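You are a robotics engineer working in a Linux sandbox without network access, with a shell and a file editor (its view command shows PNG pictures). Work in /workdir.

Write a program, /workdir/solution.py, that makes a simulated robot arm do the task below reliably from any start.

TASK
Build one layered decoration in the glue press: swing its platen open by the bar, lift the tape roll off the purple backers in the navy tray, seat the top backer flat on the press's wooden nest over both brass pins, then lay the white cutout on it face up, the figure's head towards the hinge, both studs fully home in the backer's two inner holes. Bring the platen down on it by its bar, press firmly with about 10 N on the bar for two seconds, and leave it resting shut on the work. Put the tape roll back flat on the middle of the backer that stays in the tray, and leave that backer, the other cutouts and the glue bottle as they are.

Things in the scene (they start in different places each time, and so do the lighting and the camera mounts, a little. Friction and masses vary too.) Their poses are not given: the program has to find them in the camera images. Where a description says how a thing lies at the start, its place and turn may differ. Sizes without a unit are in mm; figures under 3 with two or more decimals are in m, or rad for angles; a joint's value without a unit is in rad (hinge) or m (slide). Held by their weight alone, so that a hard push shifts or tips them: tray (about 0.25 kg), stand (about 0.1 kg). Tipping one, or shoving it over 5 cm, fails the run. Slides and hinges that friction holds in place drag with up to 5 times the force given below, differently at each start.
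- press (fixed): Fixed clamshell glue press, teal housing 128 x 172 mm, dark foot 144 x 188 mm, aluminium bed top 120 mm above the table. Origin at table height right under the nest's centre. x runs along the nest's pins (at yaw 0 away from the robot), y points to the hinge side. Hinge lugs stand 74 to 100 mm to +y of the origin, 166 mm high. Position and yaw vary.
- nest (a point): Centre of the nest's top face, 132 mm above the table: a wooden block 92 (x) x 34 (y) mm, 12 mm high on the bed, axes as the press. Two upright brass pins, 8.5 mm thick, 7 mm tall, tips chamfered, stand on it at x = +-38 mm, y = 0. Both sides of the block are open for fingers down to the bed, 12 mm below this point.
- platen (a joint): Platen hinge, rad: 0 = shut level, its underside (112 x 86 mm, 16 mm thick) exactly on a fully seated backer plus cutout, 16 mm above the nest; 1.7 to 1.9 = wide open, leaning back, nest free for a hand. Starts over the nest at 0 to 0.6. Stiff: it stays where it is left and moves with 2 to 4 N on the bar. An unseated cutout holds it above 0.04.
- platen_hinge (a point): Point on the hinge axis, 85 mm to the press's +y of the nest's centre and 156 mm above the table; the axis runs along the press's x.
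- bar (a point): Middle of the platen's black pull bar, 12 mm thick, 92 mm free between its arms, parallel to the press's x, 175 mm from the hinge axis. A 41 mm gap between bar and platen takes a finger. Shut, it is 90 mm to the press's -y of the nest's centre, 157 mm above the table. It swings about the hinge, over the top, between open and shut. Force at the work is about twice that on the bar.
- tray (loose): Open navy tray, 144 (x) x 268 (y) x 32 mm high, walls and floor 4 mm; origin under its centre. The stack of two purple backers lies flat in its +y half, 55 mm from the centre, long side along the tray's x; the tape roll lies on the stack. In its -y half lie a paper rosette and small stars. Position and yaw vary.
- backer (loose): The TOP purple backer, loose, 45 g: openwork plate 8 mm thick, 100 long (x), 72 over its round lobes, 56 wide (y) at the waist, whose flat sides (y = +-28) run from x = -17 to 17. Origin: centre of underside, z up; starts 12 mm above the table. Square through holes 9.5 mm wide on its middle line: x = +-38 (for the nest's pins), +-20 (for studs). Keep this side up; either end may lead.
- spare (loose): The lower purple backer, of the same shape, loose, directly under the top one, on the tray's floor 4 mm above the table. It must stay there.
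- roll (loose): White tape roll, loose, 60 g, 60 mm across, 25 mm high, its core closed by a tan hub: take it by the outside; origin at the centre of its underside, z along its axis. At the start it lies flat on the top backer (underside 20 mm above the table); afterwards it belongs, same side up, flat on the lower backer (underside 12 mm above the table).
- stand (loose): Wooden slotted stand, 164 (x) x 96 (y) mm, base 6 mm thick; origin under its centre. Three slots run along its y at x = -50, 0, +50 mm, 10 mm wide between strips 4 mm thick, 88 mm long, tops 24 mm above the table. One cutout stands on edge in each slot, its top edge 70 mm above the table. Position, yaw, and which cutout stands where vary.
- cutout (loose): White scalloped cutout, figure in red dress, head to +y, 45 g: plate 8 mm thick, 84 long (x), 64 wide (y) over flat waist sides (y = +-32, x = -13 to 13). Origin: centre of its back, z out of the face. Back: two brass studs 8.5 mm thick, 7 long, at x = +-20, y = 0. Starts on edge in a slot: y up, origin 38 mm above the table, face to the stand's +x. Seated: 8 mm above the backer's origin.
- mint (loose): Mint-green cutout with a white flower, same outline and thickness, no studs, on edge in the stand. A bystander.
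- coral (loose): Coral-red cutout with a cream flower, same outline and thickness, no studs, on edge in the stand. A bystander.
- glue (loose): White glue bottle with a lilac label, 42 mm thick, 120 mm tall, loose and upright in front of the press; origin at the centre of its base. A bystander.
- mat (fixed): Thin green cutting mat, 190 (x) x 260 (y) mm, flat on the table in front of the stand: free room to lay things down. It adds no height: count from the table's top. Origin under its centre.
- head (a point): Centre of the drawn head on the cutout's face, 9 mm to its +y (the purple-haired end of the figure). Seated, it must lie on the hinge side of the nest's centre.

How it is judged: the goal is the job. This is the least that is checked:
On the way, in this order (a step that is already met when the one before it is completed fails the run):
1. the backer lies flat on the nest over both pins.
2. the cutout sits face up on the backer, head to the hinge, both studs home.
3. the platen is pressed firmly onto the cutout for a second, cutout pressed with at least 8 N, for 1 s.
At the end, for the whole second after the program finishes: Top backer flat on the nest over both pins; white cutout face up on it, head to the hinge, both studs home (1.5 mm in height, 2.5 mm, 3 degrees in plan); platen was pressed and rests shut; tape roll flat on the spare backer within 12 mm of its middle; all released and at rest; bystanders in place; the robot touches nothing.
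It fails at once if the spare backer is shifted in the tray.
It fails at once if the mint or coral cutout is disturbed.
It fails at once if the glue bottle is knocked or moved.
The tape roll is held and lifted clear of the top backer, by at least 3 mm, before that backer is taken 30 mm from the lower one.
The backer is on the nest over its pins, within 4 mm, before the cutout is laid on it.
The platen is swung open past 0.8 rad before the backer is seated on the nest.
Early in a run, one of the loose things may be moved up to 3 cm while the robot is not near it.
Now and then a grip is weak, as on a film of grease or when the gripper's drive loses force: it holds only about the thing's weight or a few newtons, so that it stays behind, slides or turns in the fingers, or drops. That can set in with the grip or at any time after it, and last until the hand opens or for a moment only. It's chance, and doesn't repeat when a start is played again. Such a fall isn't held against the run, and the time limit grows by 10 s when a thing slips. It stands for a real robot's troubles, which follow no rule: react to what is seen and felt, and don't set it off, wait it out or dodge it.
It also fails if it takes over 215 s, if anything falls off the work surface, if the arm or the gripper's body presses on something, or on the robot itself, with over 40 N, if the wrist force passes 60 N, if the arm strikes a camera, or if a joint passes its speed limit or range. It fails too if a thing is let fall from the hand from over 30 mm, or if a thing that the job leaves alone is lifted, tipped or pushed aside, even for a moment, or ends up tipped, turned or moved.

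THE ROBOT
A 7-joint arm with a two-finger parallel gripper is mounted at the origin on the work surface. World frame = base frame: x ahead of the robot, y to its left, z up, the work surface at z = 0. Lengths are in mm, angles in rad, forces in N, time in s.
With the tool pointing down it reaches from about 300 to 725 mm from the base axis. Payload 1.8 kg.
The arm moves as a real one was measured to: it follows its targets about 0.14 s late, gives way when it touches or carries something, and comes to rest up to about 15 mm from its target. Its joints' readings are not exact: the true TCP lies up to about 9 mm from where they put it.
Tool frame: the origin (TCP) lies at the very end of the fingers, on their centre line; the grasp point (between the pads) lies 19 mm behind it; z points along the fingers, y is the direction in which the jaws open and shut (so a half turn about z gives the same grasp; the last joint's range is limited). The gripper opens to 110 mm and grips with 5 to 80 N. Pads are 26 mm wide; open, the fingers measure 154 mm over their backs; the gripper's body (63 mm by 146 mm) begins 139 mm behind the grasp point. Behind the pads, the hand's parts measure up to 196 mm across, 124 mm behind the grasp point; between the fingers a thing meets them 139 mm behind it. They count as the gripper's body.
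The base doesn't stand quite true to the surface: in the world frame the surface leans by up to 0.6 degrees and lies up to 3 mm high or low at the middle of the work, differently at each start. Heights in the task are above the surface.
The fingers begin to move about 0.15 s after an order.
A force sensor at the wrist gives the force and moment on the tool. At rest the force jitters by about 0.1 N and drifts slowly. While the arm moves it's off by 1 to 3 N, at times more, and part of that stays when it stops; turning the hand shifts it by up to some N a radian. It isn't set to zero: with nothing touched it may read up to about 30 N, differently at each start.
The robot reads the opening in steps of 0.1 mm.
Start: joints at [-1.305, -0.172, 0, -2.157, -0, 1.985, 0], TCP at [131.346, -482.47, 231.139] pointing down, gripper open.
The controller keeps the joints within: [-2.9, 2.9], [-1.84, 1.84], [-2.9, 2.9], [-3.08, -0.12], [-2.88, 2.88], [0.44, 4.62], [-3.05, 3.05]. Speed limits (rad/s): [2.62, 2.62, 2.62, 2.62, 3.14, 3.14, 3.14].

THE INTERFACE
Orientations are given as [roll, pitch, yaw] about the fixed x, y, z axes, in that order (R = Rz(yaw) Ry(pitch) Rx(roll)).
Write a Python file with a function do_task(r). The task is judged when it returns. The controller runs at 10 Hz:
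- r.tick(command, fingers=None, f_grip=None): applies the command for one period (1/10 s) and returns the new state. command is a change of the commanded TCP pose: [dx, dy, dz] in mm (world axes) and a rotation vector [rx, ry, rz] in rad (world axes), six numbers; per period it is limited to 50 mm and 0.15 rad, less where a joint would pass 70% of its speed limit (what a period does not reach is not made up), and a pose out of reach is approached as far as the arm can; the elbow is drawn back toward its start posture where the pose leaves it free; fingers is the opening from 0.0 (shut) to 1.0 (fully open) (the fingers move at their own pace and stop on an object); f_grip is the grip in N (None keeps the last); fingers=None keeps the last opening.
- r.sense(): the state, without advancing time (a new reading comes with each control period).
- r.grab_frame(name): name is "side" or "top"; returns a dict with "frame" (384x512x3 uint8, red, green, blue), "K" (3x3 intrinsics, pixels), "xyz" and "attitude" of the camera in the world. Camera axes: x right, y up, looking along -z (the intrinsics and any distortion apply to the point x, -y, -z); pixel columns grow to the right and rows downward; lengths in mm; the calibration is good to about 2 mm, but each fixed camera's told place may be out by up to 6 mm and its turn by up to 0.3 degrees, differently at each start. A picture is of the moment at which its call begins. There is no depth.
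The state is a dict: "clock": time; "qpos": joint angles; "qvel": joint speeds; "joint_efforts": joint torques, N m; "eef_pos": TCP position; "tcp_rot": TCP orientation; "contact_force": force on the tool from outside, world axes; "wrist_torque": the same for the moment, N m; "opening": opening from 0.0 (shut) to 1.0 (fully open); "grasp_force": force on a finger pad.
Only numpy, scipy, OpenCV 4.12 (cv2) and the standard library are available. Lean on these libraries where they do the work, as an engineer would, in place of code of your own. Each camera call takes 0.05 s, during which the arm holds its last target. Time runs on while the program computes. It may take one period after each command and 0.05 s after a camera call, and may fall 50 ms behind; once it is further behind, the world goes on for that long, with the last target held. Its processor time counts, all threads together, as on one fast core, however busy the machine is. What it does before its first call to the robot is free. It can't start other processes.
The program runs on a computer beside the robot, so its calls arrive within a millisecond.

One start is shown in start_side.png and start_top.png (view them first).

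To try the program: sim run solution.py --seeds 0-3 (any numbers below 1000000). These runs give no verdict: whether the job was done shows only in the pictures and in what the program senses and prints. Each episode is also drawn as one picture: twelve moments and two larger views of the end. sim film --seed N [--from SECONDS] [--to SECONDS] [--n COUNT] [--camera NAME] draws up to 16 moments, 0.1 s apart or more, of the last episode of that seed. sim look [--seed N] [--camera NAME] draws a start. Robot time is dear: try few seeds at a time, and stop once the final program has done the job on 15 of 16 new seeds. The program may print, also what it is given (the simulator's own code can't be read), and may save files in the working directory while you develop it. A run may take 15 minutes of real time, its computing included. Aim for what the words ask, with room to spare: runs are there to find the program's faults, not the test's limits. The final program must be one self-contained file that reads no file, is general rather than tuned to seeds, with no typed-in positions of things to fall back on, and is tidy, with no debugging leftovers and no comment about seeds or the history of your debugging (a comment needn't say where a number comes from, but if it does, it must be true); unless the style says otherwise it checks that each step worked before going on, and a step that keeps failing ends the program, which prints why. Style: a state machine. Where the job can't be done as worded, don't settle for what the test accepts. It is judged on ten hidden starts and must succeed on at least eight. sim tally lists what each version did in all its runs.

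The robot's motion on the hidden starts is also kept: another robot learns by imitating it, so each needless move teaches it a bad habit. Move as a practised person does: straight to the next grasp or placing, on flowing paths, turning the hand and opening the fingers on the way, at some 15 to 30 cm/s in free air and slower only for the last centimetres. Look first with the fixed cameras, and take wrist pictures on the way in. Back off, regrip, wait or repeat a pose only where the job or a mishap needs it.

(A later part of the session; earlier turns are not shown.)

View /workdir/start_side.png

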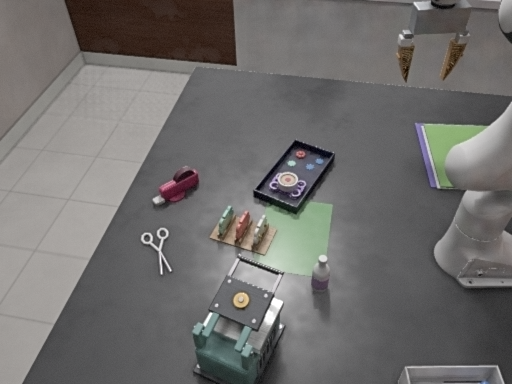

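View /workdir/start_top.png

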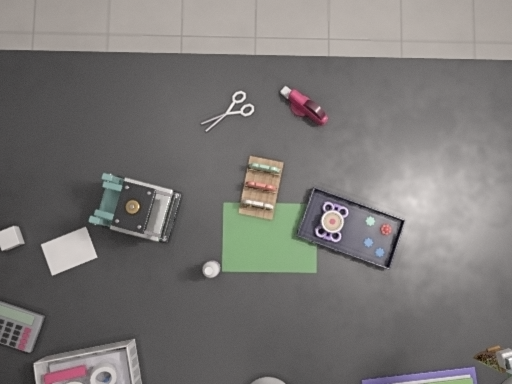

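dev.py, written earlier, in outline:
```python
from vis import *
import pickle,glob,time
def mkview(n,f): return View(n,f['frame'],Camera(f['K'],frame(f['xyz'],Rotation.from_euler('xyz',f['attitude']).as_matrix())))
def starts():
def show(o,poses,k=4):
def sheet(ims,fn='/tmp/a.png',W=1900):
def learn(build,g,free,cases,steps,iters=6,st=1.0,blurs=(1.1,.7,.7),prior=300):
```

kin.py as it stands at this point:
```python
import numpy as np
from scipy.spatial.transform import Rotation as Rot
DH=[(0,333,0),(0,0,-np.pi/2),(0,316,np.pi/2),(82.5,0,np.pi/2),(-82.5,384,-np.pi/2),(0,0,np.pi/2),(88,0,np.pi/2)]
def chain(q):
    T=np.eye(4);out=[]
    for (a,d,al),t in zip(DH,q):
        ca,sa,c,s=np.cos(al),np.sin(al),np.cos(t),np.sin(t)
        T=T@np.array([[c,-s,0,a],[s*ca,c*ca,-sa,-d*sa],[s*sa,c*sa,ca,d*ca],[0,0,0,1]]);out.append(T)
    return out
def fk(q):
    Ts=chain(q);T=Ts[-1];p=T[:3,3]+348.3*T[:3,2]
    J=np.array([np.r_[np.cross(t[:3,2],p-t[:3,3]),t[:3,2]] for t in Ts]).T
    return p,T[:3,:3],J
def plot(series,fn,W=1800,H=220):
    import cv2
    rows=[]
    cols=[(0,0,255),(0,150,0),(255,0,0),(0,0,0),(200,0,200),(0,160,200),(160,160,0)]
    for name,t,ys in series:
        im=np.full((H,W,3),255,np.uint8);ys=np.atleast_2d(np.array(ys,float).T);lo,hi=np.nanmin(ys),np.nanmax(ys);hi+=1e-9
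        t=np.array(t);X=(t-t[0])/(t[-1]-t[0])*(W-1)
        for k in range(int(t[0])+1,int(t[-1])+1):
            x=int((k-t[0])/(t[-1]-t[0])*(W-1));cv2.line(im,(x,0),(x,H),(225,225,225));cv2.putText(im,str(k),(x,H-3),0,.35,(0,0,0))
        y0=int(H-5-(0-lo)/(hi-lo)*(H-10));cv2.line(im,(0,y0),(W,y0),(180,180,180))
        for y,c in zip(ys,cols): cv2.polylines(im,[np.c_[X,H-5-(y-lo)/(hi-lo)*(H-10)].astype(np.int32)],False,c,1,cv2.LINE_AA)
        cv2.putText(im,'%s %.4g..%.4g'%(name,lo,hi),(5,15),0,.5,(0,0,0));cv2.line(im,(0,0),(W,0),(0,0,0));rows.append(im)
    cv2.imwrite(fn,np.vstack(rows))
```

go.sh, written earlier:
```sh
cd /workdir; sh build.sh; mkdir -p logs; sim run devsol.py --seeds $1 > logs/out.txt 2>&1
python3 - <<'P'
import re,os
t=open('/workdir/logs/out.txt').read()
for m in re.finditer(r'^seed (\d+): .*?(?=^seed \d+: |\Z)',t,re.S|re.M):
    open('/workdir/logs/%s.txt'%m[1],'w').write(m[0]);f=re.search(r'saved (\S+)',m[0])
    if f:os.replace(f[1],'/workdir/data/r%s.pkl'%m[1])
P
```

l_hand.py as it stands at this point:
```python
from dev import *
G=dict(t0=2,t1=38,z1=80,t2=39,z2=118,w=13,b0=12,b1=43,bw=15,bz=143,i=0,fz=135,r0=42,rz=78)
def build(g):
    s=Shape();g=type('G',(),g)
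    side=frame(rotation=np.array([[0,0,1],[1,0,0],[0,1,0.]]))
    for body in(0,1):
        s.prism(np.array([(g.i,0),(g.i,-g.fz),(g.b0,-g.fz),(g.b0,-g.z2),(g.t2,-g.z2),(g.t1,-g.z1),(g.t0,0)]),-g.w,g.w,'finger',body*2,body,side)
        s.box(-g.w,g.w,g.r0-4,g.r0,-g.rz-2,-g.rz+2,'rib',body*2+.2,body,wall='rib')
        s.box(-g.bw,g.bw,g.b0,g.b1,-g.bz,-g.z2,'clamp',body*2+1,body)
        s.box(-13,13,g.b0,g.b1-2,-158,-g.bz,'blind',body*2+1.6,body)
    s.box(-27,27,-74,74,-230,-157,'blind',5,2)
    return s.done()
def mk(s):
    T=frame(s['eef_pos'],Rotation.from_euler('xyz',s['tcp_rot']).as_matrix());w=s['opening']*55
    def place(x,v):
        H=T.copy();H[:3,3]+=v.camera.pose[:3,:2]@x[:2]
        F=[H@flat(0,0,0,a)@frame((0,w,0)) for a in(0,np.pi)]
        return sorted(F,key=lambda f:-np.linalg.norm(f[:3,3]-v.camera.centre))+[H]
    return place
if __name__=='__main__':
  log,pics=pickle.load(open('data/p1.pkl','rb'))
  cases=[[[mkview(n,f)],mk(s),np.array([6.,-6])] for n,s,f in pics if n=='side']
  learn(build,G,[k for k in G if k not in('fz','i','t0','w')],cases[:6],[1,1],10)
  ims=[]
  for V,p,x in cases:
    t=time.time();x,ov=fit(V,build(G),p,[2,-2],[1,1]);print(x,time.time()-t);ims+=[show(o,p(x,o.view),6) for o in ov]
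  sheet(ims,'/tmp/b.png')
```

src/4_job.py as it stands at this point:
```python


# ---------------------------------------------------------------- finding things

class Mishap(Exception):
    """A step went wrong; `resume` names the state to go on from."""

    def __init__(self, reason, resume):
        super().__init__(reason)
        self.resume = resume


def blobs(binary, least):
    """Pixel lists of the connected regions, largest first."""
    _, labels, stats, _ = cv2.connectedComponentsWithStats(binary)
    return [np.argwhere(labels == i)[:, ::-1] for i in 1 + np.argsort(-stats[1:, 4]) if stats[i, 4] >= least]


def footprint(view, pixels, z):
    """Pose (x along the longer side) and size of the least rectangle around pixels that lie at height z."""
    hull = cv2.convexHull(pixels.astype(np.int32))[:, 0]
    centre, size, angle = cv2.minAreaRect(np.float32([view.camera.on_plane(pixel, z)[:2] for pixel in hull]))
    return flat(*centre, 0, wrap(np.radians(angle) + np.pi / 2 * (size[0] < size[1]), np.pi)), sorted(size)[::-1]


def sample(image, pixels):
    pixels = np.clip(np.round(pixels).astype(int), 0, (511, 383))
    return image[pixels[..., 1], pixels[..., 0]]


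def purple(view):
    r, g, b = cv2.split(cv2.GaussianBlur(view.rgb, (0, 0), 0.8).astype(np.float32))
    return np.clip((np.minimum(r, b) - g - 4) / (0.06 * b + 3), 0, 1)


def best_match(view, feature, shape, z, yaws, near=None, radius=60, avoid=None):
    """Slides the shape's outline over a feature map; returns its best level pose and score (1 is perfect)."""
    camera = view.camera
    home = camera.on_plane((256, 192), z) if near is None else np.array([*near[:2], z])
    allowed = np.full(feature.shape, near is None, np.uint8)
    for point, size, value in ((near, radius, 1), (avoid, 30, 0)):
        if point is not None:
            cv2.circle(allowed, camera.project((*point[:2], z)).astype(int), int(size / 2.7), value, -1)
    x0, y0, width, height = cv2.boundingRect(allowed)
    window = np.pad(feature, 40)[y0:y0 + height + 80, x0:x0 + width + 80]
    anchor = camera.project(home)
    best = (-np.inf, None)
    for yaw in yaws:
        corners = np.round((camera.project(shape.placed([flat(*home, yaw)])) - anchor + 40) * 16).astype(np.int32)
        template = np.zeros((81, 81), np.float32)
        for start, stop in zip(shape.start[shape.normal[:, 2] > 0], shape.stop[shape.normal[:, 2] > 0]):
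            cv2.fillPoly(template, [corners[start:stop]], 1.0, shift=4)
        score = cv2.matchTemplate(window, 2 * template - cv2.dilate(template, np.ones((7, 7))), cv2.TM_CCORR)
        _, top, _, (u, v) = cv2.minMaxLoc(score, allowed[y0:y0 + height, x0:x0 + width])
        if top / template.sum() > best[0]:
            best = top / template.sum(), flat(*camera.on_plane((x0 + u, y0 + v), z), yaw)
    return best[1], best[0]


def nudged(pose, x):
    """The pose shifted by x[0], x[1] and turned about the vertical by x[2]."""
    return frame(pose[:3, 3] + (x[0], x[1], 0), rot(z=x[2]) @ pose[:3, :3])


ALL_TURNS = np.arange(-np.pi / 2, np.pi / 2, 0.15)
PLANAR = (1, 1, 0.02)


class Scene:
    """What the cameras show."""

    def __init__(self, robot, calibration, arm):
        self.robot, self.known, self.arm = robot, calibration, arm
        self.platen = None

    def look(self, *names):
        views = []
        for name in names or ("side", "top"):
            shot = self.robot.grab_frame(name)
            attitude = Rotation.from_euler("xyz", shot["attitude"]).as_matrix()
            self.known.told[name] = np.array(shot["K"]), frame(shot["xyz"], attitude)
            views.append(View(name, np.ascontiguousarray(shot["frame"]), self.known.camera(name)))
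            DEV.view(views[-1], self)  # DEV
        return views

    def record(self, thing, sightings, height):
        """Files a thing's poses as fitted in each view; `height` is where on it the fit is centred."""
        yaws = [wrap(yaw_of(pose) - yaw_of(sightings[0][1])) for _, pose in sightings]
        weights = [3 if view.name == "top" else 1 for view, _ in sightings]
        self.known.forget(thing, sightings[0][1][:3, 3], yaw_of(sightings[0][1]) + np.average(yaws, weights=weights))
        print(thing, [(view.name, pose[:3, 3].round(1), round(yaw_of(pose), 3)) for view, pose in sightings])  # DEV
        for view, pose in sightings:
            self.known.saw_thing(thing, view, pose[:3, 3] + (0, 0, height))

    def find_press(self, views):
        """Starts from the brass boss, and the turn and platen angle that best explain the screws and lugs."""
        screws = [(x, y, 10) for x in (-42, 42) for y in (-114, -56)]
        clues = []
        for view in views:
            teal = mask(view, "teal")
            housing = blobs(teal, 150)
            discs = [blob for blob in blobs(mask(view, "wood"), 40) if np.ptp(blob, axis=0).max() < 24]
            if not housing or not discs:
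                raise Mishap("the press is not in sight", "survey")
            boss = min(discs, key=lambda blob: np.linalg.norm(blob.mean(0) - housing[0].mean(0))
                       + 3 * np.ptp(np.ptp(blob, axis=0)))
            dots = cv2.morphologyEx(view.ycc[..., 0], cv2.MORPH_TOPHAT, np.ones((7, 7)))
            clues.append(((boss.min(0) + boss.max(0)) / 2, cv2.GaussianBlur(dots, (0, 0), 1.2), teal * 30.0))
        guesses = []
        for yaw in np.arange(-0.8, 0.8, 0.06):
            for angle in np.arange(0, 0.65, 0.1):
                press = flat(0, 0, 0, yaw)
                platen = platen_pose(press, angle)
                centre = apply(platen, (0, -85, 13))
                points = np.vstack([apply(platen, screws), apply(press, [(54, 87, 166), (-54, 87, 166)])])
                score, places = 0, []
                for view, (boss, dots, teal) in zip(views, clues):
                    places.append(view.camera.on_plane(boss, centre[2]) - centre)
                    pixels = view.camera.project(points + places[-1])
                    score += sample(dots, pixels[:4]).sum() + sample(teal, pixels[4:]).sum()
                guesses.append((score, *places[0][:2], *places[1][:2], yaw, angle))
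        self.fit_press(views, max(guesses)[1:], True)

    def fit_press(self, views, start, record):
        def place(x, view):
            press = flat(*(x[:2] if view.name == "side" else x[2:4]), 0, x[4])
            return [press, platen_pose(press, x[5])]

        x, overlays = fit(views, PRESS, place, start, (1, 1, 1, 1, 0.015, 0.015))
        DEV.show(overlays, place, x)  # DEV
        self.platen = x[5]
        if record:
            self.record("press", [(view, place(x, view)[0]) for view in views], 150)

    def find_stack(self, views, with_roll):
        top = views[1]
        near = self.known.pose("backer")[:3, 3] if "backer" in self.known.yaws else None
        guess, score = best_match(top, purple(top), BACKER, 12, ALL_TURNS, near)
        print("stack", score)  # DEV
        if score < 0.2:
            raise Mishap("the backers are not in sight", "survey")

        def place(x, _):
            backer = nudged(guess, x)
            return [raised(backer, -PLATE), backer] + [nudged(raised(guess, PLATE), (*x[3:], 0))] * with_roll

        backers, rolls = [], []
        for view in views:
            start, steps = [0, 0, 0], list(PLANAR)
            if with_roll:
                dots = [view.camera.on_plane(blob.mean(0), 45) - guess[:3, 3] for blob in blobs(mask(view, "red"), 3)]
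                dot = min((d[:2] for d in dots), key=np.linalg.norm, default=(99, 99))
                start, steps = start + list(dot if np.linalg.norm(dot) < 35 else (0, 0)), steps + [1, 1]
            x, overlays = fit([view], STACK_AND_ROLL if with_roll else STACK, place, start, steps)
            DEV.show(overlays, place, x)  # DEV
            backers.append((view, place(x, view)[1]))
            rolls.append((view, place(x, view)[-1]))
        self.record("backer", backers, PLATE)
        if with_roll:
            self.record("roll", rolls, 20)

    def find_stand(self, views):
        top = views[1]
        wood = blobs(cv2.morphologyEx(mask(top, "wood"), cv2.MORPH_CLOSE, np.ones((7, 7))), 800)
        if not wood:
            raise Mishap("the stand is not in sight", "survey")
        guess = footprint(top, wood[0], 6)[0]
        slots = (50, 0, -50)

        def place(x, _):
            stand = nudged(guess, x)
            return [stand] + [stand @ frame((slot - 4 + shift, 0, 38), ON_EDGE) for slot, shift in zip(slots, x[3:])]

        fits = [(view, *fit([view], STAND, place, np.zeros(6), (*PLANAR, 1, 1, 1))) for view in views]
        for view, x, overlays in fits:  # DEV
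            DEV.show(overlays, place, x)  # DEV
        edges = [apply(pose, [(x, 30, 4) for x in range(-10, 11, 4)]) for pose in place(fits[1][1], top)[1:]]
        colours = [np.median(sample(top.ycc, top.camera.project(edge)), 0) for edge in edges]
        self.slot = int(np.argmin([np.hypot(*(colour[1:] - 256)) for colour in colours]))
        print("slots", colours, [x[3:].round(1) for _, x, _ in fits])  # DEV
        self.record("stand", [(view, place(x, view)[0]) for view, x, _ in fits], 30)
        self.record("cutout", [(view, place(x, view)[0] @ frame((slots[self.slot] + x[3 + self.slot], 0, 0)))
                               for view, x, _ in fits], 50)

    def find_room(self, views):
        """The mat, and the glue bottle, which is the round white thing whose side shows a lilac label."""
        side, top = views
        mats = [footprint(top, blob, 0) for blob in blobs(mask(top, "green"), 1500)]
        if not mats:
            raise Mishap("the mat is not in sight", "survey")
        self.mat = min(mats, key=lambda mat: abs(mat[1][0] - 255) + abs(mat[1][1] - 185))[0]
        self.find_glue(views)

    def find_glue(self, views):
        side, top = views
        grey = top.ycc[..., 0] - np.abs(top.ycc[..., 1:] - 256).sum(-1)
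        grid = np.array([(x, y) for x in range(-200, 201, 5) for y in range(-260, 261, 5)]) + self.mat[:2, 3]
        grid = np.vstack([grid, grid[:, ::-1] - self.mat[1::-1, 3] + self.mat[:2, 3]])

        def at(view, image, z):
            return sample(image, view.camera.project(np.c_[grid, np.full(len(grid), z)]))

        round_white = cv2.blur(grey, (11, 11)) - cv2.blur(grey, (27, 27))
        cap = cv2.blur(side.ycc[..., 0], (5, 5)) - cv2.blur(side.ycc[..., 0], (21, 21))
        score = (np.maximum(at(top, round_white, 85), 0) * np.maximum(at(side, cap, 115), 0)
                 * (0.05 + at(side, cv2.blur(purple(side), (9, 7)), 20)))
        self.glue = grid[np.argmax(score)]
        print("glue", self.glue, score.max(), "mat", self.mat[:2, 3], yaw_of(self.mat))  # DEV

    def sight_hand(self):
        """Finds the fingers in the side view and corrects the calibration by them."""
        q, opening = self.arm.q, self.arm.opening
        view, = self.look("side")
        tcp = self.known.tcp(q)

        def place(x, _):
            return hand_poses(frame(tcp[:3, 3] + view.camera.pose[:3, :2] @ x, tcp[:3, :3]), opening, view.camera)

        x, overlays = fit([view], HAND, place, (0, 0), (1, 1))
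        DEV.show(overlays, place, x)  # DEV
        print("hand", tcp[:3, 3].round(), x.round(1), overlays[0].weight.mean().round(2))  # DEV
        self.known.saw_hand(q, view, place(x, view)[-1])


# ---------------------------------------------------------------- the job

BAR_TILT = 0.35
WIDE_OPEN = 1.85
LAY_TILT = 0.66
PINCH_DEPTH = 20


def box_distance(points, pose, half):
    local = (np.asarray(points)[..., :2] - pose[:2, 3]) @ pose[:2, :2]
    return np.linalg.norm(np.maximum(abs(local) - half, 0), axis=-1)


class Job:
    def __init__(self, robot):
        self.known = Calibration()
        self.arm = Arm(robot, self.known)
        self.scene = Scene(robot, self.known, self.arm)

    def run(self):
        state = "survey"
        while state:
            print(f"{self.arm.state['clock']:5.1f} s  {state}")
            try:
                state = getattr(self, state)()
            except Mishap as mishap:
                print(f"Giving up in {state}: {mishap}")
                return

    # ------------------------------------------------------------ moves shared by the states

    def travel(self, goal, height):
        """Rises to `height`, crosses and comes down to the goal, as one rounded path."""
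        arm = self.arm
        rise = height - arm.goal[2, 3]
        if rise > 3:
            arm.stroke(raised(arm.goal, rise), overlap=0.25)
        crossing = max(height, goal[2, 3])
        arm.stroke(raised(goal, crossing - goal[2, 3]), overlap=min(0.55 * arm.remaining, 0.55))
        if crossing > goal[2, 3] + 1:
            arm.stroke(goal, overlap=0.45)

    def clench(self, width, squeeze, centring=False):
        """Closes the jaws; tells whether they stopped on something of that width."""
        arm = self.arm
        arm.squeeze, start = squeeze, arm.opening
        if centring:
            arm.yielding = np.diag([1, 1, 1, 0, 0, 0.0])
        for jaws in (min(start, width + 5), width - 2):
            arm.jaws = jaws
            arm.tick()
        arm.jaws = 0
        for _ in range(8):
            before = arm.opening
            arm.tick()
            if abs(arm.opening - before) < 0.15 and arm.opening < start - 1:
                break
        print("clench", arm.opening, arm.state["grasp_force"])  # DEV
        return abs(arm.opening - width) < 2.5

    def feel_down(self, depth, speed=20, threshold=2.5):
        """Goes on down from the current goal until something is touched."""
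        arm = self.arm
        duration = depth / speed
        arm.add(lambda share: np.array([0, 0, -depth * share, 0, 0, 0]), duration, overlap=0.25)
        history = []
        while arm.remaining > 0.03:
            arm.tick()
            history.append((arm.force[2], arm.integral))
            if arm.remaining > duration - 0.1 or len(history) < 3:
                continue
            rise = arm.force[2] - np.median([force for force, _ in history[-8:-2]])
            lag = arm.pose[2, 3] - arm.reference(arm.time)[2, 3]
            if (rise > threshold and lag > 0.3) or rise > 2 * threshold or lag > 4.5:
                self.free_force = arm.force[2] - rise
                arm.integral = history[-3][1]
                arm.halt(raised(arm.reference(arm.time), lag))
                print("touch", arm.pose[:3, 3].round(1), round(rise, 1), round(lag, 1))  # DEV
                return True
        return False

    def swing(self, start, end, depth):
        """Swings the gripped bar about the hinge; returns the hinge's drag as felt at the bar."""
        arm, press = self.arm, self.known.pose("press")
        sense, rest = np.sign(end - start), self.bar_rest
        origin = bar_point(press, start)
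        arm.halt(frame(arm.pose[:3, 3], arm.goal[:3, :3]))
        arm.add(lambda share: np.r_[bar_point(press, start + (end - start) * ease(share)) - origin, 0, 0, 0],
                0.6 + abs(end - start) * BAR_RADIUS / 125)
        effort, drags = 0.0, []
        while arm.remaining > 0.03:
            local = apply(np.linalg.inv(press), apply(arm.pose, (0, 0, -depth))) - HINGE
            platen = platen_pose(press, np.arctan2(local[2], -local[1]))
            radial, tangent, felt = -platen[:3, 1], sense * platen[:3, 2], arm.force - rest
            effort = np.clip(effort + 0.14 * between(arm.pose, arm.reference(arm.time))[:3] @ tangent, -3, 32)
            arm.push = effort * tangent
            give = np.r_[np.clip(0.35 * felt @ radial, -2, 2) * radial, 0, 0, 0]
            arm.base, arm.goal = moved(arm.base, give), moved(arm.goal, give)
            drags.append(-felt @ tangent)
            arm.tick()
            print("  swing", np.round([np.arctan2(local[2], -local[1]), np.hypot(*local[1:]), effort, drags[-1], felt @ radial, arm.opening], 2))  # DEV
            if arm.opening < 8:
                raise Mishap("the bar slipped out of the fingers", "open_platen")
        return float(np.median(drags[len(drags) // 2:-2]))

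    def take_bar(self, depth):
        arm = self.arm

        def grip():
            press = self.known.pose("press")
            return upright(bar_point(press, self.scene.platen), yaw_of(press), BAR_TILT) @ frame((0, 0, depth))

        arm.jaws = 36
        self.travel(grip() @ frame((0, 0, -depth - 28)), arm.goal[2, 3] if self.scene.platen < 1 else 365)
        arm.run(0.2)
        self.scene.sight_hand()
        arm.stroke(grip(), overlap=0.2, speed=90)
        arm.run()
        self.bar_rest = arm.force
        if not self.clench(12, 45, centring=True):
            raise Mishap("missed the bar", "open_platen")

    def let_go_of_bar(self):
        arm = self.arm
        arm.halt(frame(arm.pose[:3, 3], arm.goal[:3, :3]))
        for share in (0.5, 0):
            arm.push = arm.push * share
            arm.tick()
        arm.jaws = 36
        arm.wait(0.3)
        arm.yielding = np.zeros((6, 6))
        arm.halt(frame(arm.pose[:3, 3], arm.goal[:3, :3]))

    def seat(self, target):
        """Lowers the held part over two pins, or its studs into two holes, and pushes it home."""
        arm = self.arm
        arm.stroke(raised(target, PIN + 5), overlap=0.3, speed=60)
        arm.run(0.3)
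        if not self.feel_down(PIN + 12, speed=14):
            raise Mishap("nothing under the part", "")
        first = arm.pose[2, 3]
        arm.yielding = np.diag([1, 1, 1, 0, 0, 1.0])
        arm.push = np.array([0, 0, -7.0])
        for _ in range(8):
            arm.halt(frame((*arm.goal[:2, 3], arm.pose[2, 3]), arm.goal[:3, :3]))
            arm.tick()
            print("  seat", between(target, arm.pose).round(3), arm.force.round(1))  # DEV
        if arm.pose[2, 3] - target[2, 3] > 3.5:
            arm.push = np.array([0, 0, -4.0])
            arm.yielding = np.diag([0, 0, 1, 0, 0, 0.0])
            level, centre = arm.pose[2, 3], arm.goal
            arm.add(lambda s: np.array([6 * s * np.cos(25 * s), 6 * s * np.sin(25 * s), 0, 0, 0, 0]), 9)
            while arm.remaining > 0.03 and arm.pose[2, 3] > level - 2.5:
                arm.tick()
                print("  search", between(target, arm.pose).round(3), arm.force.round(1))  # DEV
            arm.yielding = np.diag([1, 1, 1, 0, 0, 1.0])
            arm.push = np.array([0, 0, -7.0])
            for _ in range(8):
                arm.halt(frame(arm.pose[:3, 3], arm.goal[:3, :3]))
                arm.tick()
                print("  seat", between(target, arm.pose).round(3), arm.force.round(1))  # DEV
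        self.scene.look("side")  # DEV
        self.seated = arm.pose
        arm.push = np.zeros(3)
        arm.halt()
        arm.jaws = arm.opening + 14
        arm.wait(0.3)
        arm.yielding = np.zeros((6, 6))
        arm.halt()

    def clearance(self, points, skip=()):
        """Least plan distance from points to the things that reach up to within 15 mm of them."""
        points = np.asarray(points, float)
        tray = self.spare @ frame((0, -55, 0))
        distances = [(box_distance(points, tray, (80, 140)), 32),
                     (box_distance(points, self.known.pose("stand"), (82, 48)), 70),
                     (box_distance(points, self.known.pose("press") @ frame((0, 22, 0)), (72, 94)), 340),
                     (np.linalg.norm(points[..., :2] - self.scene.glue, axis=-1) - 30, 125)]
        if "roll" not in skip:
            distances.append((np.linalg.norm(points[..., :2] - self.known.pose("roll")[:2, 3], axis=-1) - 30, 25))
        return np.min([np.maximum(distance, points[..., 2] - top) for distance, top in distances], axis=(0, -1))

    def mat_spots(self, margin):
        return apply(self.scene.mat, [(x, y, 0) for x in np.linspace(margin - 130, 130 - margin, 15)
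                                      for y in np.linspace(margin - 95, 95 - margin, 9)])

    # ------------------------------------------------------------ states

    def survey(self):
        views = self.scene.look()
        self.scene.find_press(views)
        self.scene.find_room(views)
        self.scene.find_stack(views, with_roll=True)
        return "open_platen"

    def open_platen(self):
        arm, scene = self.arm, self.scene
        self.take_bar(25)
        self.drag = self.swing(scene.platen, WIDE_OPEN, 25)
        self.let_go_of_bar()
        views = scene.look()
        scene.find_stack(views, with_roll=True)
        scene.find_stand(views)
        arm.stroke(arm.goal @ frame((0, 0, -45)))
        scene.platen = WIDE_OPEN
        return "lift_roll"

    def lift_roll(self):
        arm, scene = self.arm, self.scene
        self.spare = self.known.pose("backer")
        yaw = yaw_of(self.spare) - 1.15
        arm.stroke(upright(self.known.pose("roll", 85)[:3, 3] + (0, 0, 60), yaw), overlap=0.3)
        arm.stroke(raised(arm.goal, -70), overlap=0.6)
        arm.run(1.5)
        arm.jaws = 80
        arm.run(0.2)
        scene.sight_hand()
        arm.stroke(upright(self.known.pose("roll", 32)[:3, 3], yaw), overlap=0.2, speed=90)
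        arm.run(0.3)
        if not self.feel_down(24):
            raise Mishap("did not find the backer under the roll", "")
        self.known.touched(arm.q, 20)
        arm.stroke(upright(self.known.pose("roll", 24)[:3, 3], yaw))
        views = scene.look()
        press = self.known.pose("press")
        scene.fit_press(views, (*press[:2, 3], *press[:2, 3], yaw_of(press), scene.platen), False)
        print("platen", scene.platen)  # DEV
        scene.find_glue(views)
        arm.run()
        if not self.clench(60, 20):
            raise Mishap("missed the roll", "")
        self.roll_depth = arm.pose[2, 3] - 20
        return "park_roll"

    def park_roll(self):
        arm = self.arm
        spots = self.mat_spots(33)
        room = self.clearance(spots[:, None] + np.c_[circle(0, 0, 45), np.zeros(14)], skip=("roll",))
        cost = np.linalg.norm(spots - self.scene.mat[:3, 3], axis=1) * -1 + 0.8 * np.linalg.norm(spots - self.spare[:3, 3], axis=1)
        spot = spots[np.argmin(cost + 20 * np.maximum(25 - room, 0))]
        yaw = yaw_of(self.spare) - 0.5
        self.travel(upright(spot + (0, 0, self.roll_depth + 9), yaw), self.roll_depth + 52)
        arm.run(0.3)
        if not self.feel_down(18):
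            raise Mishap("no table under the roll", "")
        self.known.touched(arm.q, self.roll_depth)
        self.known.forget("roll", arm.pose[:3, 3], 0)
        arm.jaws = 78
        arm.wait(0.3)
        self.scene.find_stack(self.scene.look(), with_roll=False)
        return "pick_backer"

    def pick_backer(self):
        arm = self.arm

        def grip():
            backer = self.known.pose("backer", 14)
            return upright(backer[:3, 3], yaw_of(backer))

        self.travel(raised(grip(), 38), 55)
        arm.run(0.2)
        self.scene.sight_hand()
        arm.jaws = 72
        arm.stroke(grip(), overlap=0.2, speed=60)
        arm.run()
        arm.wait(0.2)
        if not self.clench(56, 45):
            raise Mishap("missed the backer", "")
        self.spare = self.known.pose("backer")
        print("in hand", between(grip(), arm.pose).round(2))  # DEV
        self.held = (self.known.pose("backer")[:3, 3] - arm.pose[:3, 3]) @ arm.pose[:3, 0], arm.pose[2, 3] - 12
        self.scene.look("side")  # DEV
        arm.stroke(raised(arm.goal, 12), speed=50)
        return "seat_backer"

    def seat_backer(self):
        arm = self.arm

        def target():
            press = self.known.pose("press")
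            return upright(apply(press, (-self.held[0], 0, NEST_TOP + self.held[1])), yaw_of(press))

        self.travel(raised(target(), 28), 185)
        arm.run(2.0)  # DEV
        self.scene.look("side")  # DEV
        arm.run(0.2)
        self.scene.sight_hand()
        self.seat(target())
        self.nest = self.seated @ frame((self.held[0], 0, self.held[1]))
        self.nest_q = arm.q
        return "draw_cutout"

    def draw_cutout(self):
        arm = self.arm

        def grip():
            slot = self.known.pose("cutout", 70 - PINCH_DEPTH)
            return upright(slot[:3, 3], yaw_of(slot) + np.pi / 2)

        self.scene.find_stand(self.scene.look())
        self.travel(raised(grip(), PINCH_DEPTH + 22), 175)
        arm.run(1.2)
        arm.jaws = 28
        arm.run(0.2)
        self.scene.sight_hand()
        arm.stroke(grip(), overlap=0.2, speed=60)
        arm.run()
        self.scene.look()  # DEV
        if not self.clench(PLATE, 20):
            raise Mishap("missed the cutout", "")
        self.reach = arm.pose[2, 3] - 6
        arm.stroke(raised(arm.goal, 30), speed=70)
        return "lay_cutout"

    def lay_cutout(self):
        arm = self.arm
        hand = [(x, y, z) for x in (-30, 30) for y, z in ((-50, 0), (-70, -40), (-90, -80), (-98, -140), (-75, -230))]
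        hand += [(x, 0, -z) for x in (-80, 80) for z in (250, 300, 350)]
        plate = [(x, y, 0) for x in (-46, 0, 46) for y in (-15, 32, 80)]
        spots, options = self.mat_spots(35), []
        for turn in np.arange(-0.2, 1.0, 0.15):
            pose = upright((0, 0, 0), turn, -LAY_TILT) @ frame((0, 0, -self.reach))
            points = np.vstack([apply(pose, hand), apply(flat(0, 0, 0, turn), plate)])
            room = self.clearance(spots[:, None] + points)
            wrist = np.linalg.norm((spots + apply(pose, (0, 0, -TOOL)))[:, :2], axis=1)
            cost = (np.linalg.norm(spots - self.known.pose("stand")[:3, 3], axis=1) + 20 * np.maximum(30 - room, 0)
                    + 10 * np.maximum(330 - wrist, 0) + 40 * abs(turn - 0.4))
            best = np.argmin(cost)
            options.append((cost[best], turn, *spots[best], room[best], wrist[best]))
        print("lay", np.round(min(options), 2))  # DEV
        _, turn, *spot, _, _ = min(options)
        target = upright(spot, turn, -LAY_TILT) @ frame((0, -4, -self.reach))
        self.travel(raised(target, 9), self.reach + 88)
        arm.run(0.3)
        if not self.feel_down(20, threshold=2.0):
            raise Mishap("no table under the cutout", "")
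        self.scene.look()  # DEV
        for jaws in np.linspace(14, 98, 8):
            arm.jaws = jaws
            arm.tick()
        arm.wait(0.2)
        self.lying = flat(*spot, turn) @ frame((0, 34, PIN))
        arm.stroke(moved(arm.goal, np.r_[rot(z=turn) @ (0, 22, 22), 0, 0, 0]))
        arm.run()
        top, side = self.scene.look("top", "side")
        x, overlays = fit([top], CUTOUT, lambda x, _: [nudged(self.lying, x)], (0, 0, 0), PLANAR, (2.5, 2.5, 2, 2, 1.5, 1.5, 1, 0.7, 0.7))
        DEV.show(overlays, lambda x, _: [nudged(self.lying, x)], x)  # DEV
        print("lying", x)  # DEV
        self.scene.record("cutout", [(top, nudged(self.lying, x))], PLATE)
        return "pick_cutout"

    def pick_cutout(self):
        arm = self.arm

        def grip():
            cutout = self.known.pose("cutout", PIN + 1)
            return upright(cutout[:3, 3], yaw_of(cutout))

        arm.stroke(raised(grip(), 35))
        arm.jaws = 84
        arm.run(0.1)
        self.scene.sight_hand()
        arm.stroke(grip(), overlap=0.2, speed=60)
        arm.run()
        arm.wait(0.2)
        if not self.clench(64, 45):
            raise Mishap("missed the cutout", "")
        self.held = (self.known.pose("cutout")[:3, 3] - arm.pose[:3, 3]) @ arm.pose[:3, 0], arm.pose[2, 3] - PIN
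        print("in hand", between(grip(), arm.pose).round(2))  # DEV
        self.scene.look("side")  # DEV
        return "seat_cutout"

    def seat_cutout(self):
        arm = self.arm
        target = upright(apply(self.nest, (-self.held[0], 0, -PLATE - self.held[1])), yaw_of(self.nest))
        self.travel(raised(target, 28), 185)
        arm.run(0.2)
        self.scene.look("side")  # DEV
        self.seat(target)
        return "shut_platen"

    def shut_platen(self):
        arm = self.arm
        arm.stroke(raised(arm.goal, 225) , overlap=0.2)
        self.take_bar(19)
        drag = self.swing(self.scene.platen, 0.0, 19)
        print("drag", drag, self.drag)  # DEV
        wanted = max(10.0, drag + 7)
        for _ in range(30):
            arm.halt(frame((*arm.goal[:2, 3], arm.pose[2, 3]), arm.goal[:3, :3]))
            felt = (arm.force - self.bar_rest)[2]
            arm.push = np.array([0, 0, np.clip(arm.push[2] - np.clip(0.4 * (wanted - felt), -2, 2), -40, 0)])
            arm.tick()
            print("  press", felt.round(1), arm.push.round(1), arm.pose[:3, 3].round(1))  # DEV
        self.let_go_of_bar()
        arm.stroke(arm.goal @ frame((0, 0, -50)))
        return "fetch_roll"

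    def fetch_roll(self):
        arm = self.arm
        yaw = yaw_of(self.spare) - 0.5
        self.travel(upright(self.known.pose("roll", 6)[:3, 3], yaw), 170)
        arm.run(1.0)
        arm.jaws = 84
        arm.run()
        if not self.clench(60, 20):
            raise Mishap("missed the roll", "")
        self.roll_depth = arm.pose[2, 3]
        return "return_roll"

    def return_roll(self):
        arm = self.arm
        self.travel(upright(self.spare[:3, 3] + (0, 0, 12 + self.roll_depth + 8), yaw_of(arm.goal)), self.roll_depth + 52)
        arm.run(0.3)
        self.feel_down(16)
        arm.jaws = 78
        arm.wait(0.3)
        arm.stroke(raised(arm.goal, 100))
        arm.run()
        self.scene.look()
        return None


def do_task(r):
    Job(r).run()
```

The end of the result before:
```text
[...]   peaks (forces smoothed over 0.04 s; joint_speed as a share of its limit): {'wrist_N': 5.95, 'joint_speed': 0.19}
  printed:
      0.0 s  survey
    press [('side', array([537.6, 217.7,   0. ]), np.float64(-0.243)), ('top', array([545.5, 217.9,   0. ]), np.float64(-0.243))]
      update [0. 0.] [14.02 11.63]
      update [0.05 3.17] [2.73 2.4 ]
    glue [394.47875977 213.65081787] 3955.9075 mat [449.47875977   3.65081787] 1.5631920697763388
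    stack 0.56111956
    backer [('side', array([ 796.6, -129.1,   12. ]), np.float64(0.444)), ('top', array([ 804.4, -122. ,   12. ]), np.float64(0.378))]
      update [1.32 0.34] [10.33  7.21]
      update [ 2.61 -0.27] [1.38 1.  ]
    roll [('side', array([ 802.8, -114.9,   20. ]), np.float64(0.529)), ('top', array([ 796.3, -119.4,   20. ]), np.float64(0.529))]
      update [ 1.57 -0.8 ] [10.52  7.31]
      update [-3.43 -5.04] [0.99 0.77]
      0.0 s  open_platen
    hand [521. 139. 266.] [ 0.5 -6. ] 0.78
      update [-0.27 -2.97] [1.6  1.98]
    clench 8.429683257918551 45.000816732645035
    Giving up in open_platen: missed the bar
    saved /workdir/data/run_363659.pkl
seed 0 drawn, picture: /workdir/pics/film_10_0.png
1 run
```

```bash
cd /workdir; cat > v.py <<'E'
from dev import *
from kin import plot
import sys
def load(s):return pickle.load(open('/workdir/data/r%s.pkl'%s,'rb'))
def shows(sh,k=5):
    ims=[]
    for t,rgb,lab in sh:
        lab=cv2.resize(lab,None,fx=k/4,fy=k/4,interpolation=0);im=cv2.resize(rgb[...,::-1],lab.shape[::-1],interpolation=cv2.INTER_CUBIC)
        e=(lab!=np.roll(lab,1,0))|(lab!=np.roll(lab,1,1));im[e]=im[e]*.6+np.array([0,0,100]);cv2.putText(im,'%.1f'%t,(2,14),0,.5,(0,255,255));ims.append(im)
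    return ims
if __name__=='__main__':
    log,views,sh=load(sys.argv[1]);a,b=(float(x) for x in sys.argv[2:4]) if len(sys.argv)>3 else (-1,999)
    sheet(shows([s for s in sh if a<=s[0]<=b],4))
    log=[l for l in log if a<=l['clock']<=b];t=[l['clock'] for l in log];P=np.array([l['pose'][:3,3] for l in log])
    plot([('pos',t,P),('err',t,np.array([l['pose'][:3,3]-l['ref'][:3,3] for l in log]).clip(-8,8)),('rot',t,[np.degrees(rotvec(l['pose'][:3,:3]@l['ref'][:3,:3].T)) for l in log]),('F',t,np.array([l['contact_force'] for l in log])-log[0]['contact_force']),('I',t,[l['I'] for l in log]),('speed',t,np.r_[0,np.linalg.norm(np.diff(P,axis=0),axis=1)/np.diff(t)]),('jaw',t,[(l['opening']*110,l['grasp_force']) for l in log])],'/tmp/b.png')
E
python3 v.py 0; python3 -c "
from v import *
for l in load(0)[0][-8:]:print(l['clock'],l['opening']*110,l['grasp_force'],l['contact_force'],l['pose'][:3,3])"; sim film --seed 0 --from 5 --to 6.6 --n 4
```

View /tmp/b.png

View /workdir/pics/film_10_0.png

```text
4.6583 36.02823529411765 0.0 [ 1.59   3.772 -7.761] [527.814 155.738 221.346]
4.7583 36.02823529411765 0.0 [ 1.201  4.024 -7.802] [528.273 156.825 218.82 ]
4.8583 36.02823529411765 0.0 [ 1.331  4.071 -7.732] [528.197 157.137 217.7  ]
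4.9583 36.02823529411765 0.0 [ 1.301  4.373 -7.442] [528.028 157.269 217.332]
5.0583 27.25212669683258 0.0 [ 1.248  4.198 -7.741] [528.004 157.294 217.16 ]
5.1583 13.972488687782805 2.2341491044062423 [  2.356   8.015 -10.064] [528.477 159.734 216.763]
5.2583 8.429683257918551 45.00001564621925 [ 2.253  6.715 -8.693] [528.971 161.806 216.162]
5.3583 8.429683257918551 45.000816732645035 [ 2.044  6.559 -8.116] [528.949 161.856 216.168]
picture: /workdir/pics/part_0_0.png
```

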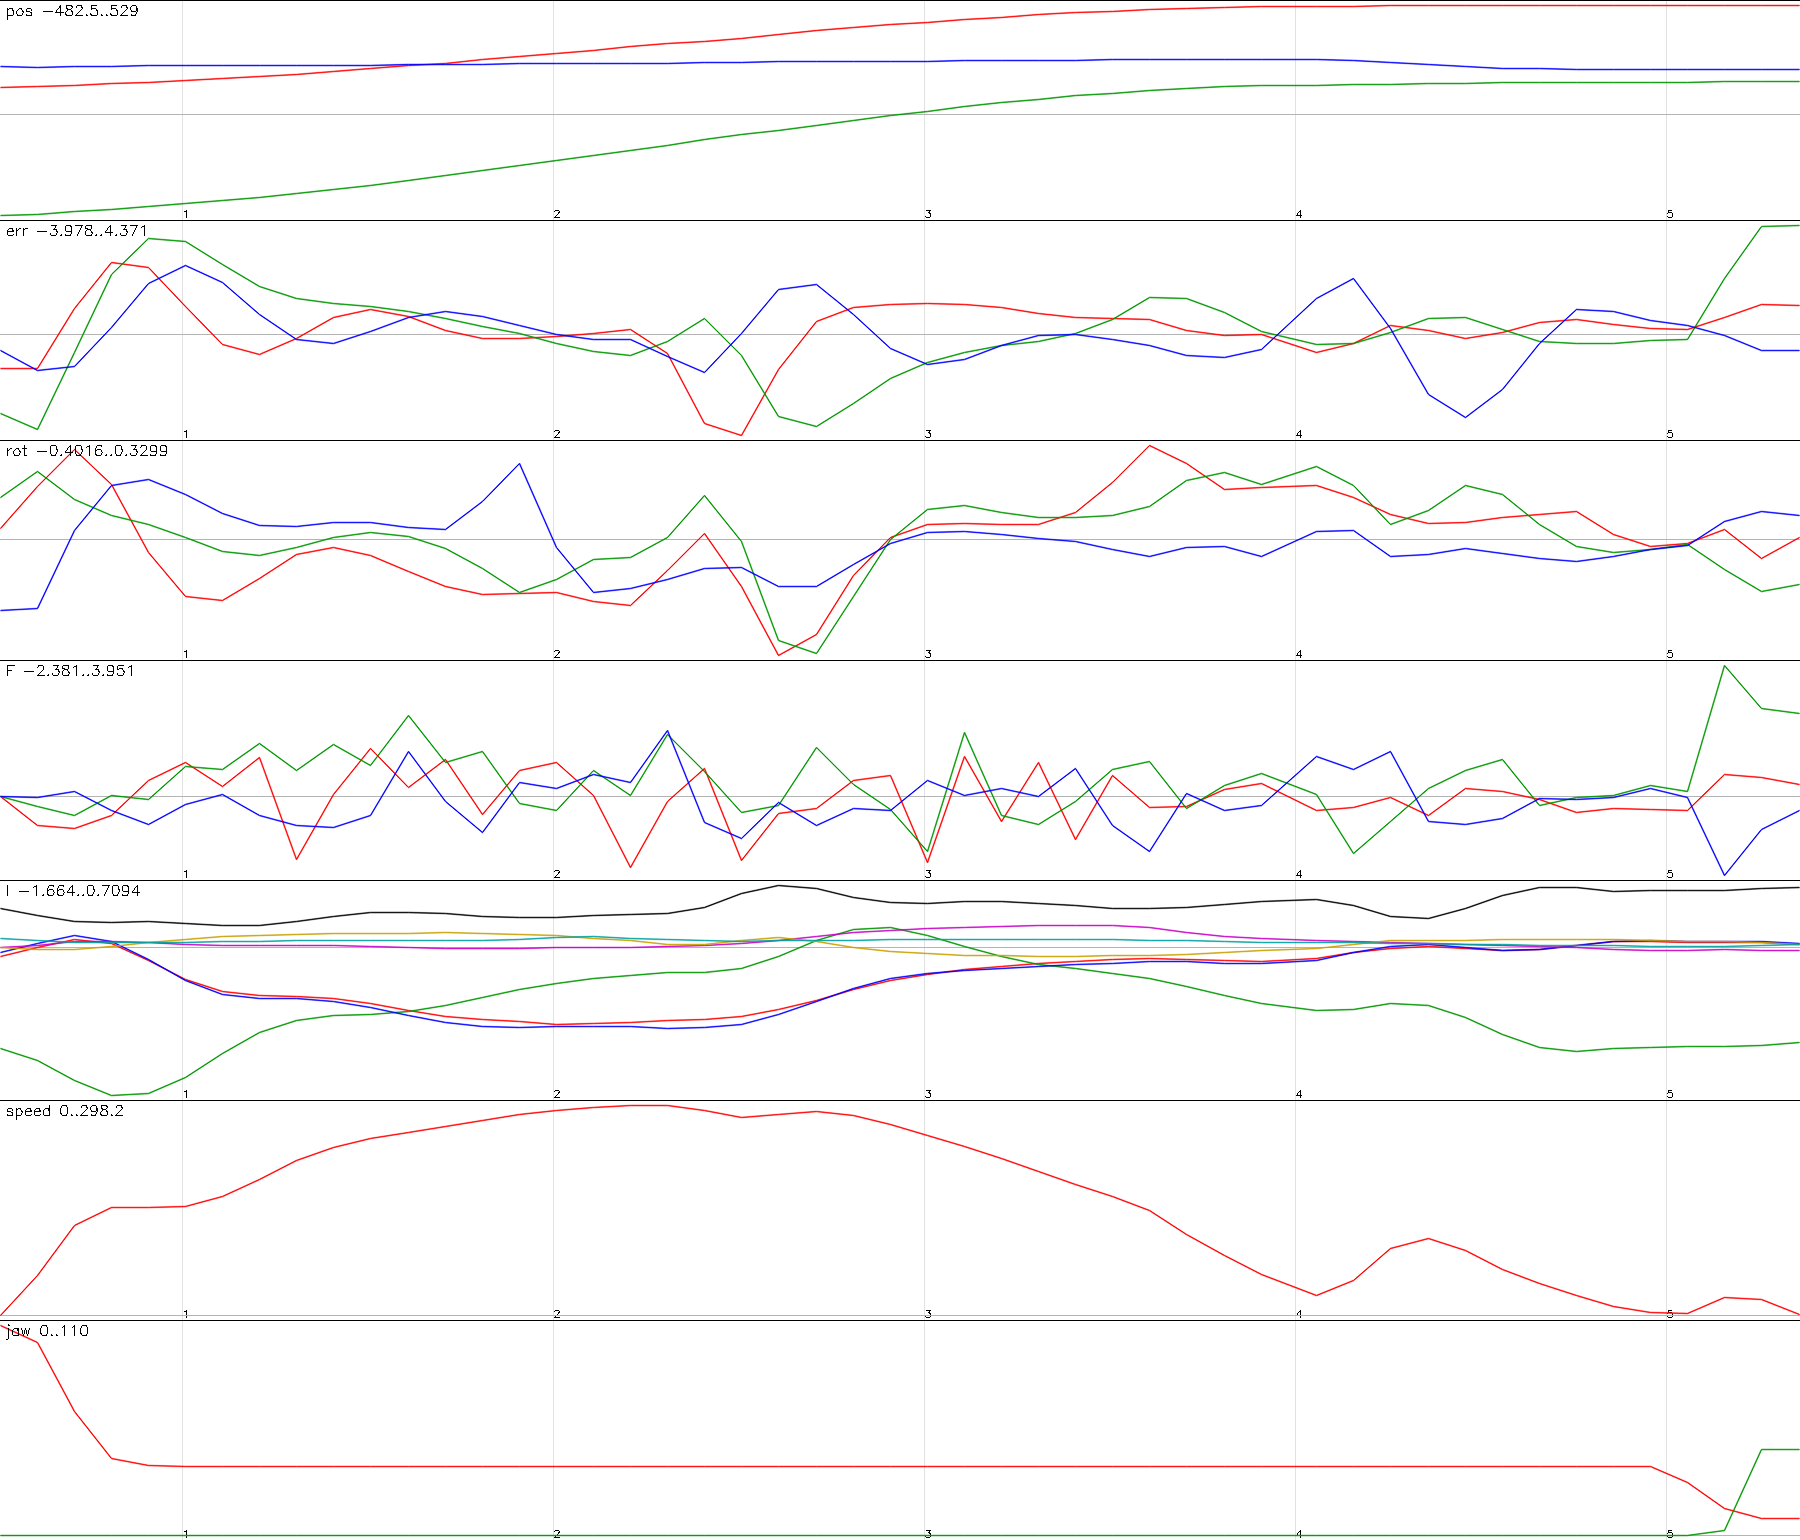

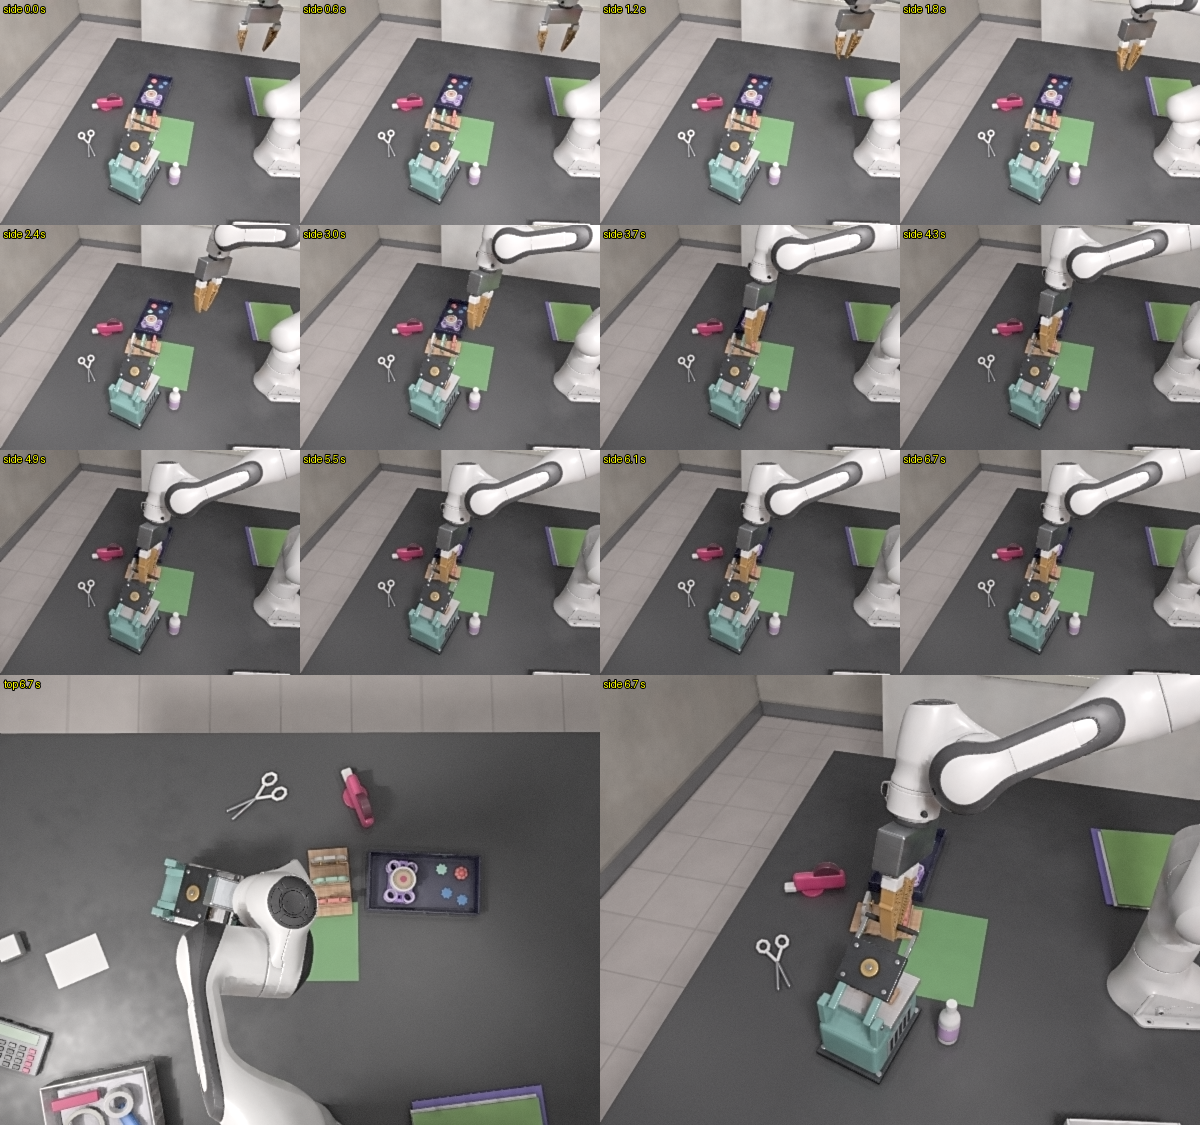

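```bash
cd /workdir; python3 - <<'E'
s=open('src/4_job.py').read()
s=s.replace("(np.minimum(r, b) - g - 4) / (0.06 * b + 3)","(np.minimum(r, 2 * b - r) - g - 4) / (0.06 * b + 3)").replace("np.minimum(r, 2 * b - r)","np.minimum(r, 3 * b - 2 * r)")
s=s.replace("return abs(arm.opening - width) < 2.5","return -6 < arm.opening - width < 2.5").replace("arm.opening < 8:","arm.opening < 4:")
s=s.replace("top = views[1]","top = views[-1]")
s=s.replace("""        views = scene.look()
        scene.find_stack(views, with_roll=True)
        scene.find_stand(views)
""","""        scene.look()  # DEV
        scene.find_stack(scene.look("top"), with_roll=True)
""").replace("        scene.find_glue(views)\n","        scene.find_glue(views)\n        scene.find_stand(views)\n").replace("        self.scene.find_stand(self.scene.look())\n","        self.scene.look()  # DEV\n")
s=s.replace("        self.mat = min(","        self.mat = min(")
open('src/4_job.py','w').write(s)
E
sh go.sh 0; cat logs/out.txt; python3 v.py 0
```

```text
seed 0: ran (16.07 s, 0.82 s of it while the program computed)
  peaks (forces smoothed over 0.04 s; joint_speed as a share of its limit): {'wrist_N': 7.75, 'joint_speed': 0.28}
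  printed:
      0.0 s  survey
    press [('side', array([537.6, 217.7,   0. ]), np.float64(-0.244)), ('top', array([545.5, 217.9,   0. ]), np.float64(-0.244))]
      update [0. 0.] [14.02 11.63]
      update [0.05 3.17] [2.73 2.4 ]
    glue [389.46966553 217.28095245] 4165.0273 mat [449.46966553   2.28095245] 1.5631920697763388
    stack 0.34421924
    backer [('side', array([ 560.7, -221.6,   12. ]), np.float64(-1.578)), ('top', array([ 553.1, -225.4,   12. ]), np.float64(-1.745))]
      update [1.28 0.31] [10.06  6.97]
      update [-1.47 -5.63] [1.48 0.97]
    roll [('side', array([ 587.9, -228.6,   20. ]), np.float64(-1.571)), ('top', array([ 558.2, -221.2,   20. ]), np.float64(-1.571))]
      update [1.27 0.31] [10.1   6.88]
      update [  2.44 -13.81] [1.52 0.99]
      0.0 s  open_platen
    hand [520. 139. 266.] [ 1.2 -4.3] 0.8
      update [-0.59 -2.14] [1.63 2.05]
    clench 8.429683257918551 45.00046491622925
      swing [  0.51 170.99   0.    -0.75  -2.4    8.43]
      swing [  0.51 170.92   0.14   1.73  -1.32   8.43]
      swing [  0.51 170.9    0.71   4.62  -1.45   8.43]
      swing [  0.53 170.94   1.69   4.26  -0.38   8.43]
      swing [  0.56 171.07   2.91   4.84  -0.22   8.43]
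      swing [  0.6  171.37   4.27   5.77   0.81   8.43]
      swing [  0.66 171.83   5.65   7.05   3.4    8.43]
      swing [  0.73 172.3    6.83   6.41   3.71   8.43]
      swing [  0.82 173.32   7.56   7.71   0.5    8.43]
      swing [  0.92 174.55   7.66   7.4    1.51   8.43]
      swing [  1.01 175.78   7.31   5.8    0.65   8.43]
      swing [  1.1  176.74   6.77   5.46   1.36   8.43]
      swing [  1.18 177.49   6.23   5.76   1.52   8.43]
      swing [  1.26 178.47   5.79   5.1    2.5    8.43]
      swing [  1.33 179.44   5.46   6.01   3.1    8.43]
      swing [  1.41 180.09   5.25   5.08   3.2    8.43]
      swing [  1.48 180.25   5.13   4.89   1.34   8.43]
      swing [  1.55 180.35   5.09   4.39   0.85   8.43]
      swing [  1.61 180.45   5.11   4.32   0.43   8.43]
      swing [  1.67 180.51   5.12   4.17   0.85   8.43]
      swing [  1.73 180.59   5.06   4.21  -0.86   8.43]
      swing [  1.77 180.62   4.98   3.81  -0.07   8.43]
      swing [  1.81 180.66   4.92   3.6    0.53   8.43]
      swing [  1.84 180.7    4.86   3.48   1.7    8.43]
      swing [  1.86 180.71   4.78   3.86   0.21   8.43]
    stack 0.3181677
    backer [('top', array([ 549.2, -227.6,   12. ]), np.float64(-1.742))]
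      update [0. 0.] [10.95 10.88]
    roll [('top', array([ 555.6, -220.3,   20. ]), np.float64(-1.571))]
      update [0. 0.] [11.12 11.04]
      8.6 s  lift_roll
    hand [ 556. -217.   90.] [ 1.8 -1.7] 0.75
      update [-0.65 -0.6 ] [0.78 0.62]
    touch [ 556.2 -221.5   21.7] 3.8 1.1
      update [1.66] [2.85]
    platen 1.834565520146592
    glue [389.46966553 212.28095245] 4880.0864 mat [449.46966553   2.28095245] 1.5631920697763388
    slots [array([218.5, 268. , 246. ], dtype=float32), array([134.5, 253. , 242. ], dtype=float32), array([145.5, 311. , 226. ], dtype=float32)] [array([0.9, 1.2, 1.3]), array([0.1, 5. , 3.3])]
    stand [('side', array([590.2, -62.6,   0. ]), np.float64(0.079)), ('top', array([590. , -61.6,   0. ]), np.float64(0.071))]
      update [0. 0.] [10.87  8.03]
      update [ 0.34 -0.07] [1.05 0.83]
    cutout [('side', array([591.4, -62.5,   0. ]), np.float64(0.079)), ('top', array([595. , -61.3,   0. ]), np.float64(0.071))]
      update [ 0.   -0.02] [10.99  8.04]
      update [0.28 1.35] [0.9  0.71]
    clench 0.4619004524886878 0.04913454395136796
    Giving up in lift_roll: missed the roll
    saved /workdir/data/run_363659.pkl
seed 0 drawn, picture: /workdir/pics/film_11_0.png
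1 run
```

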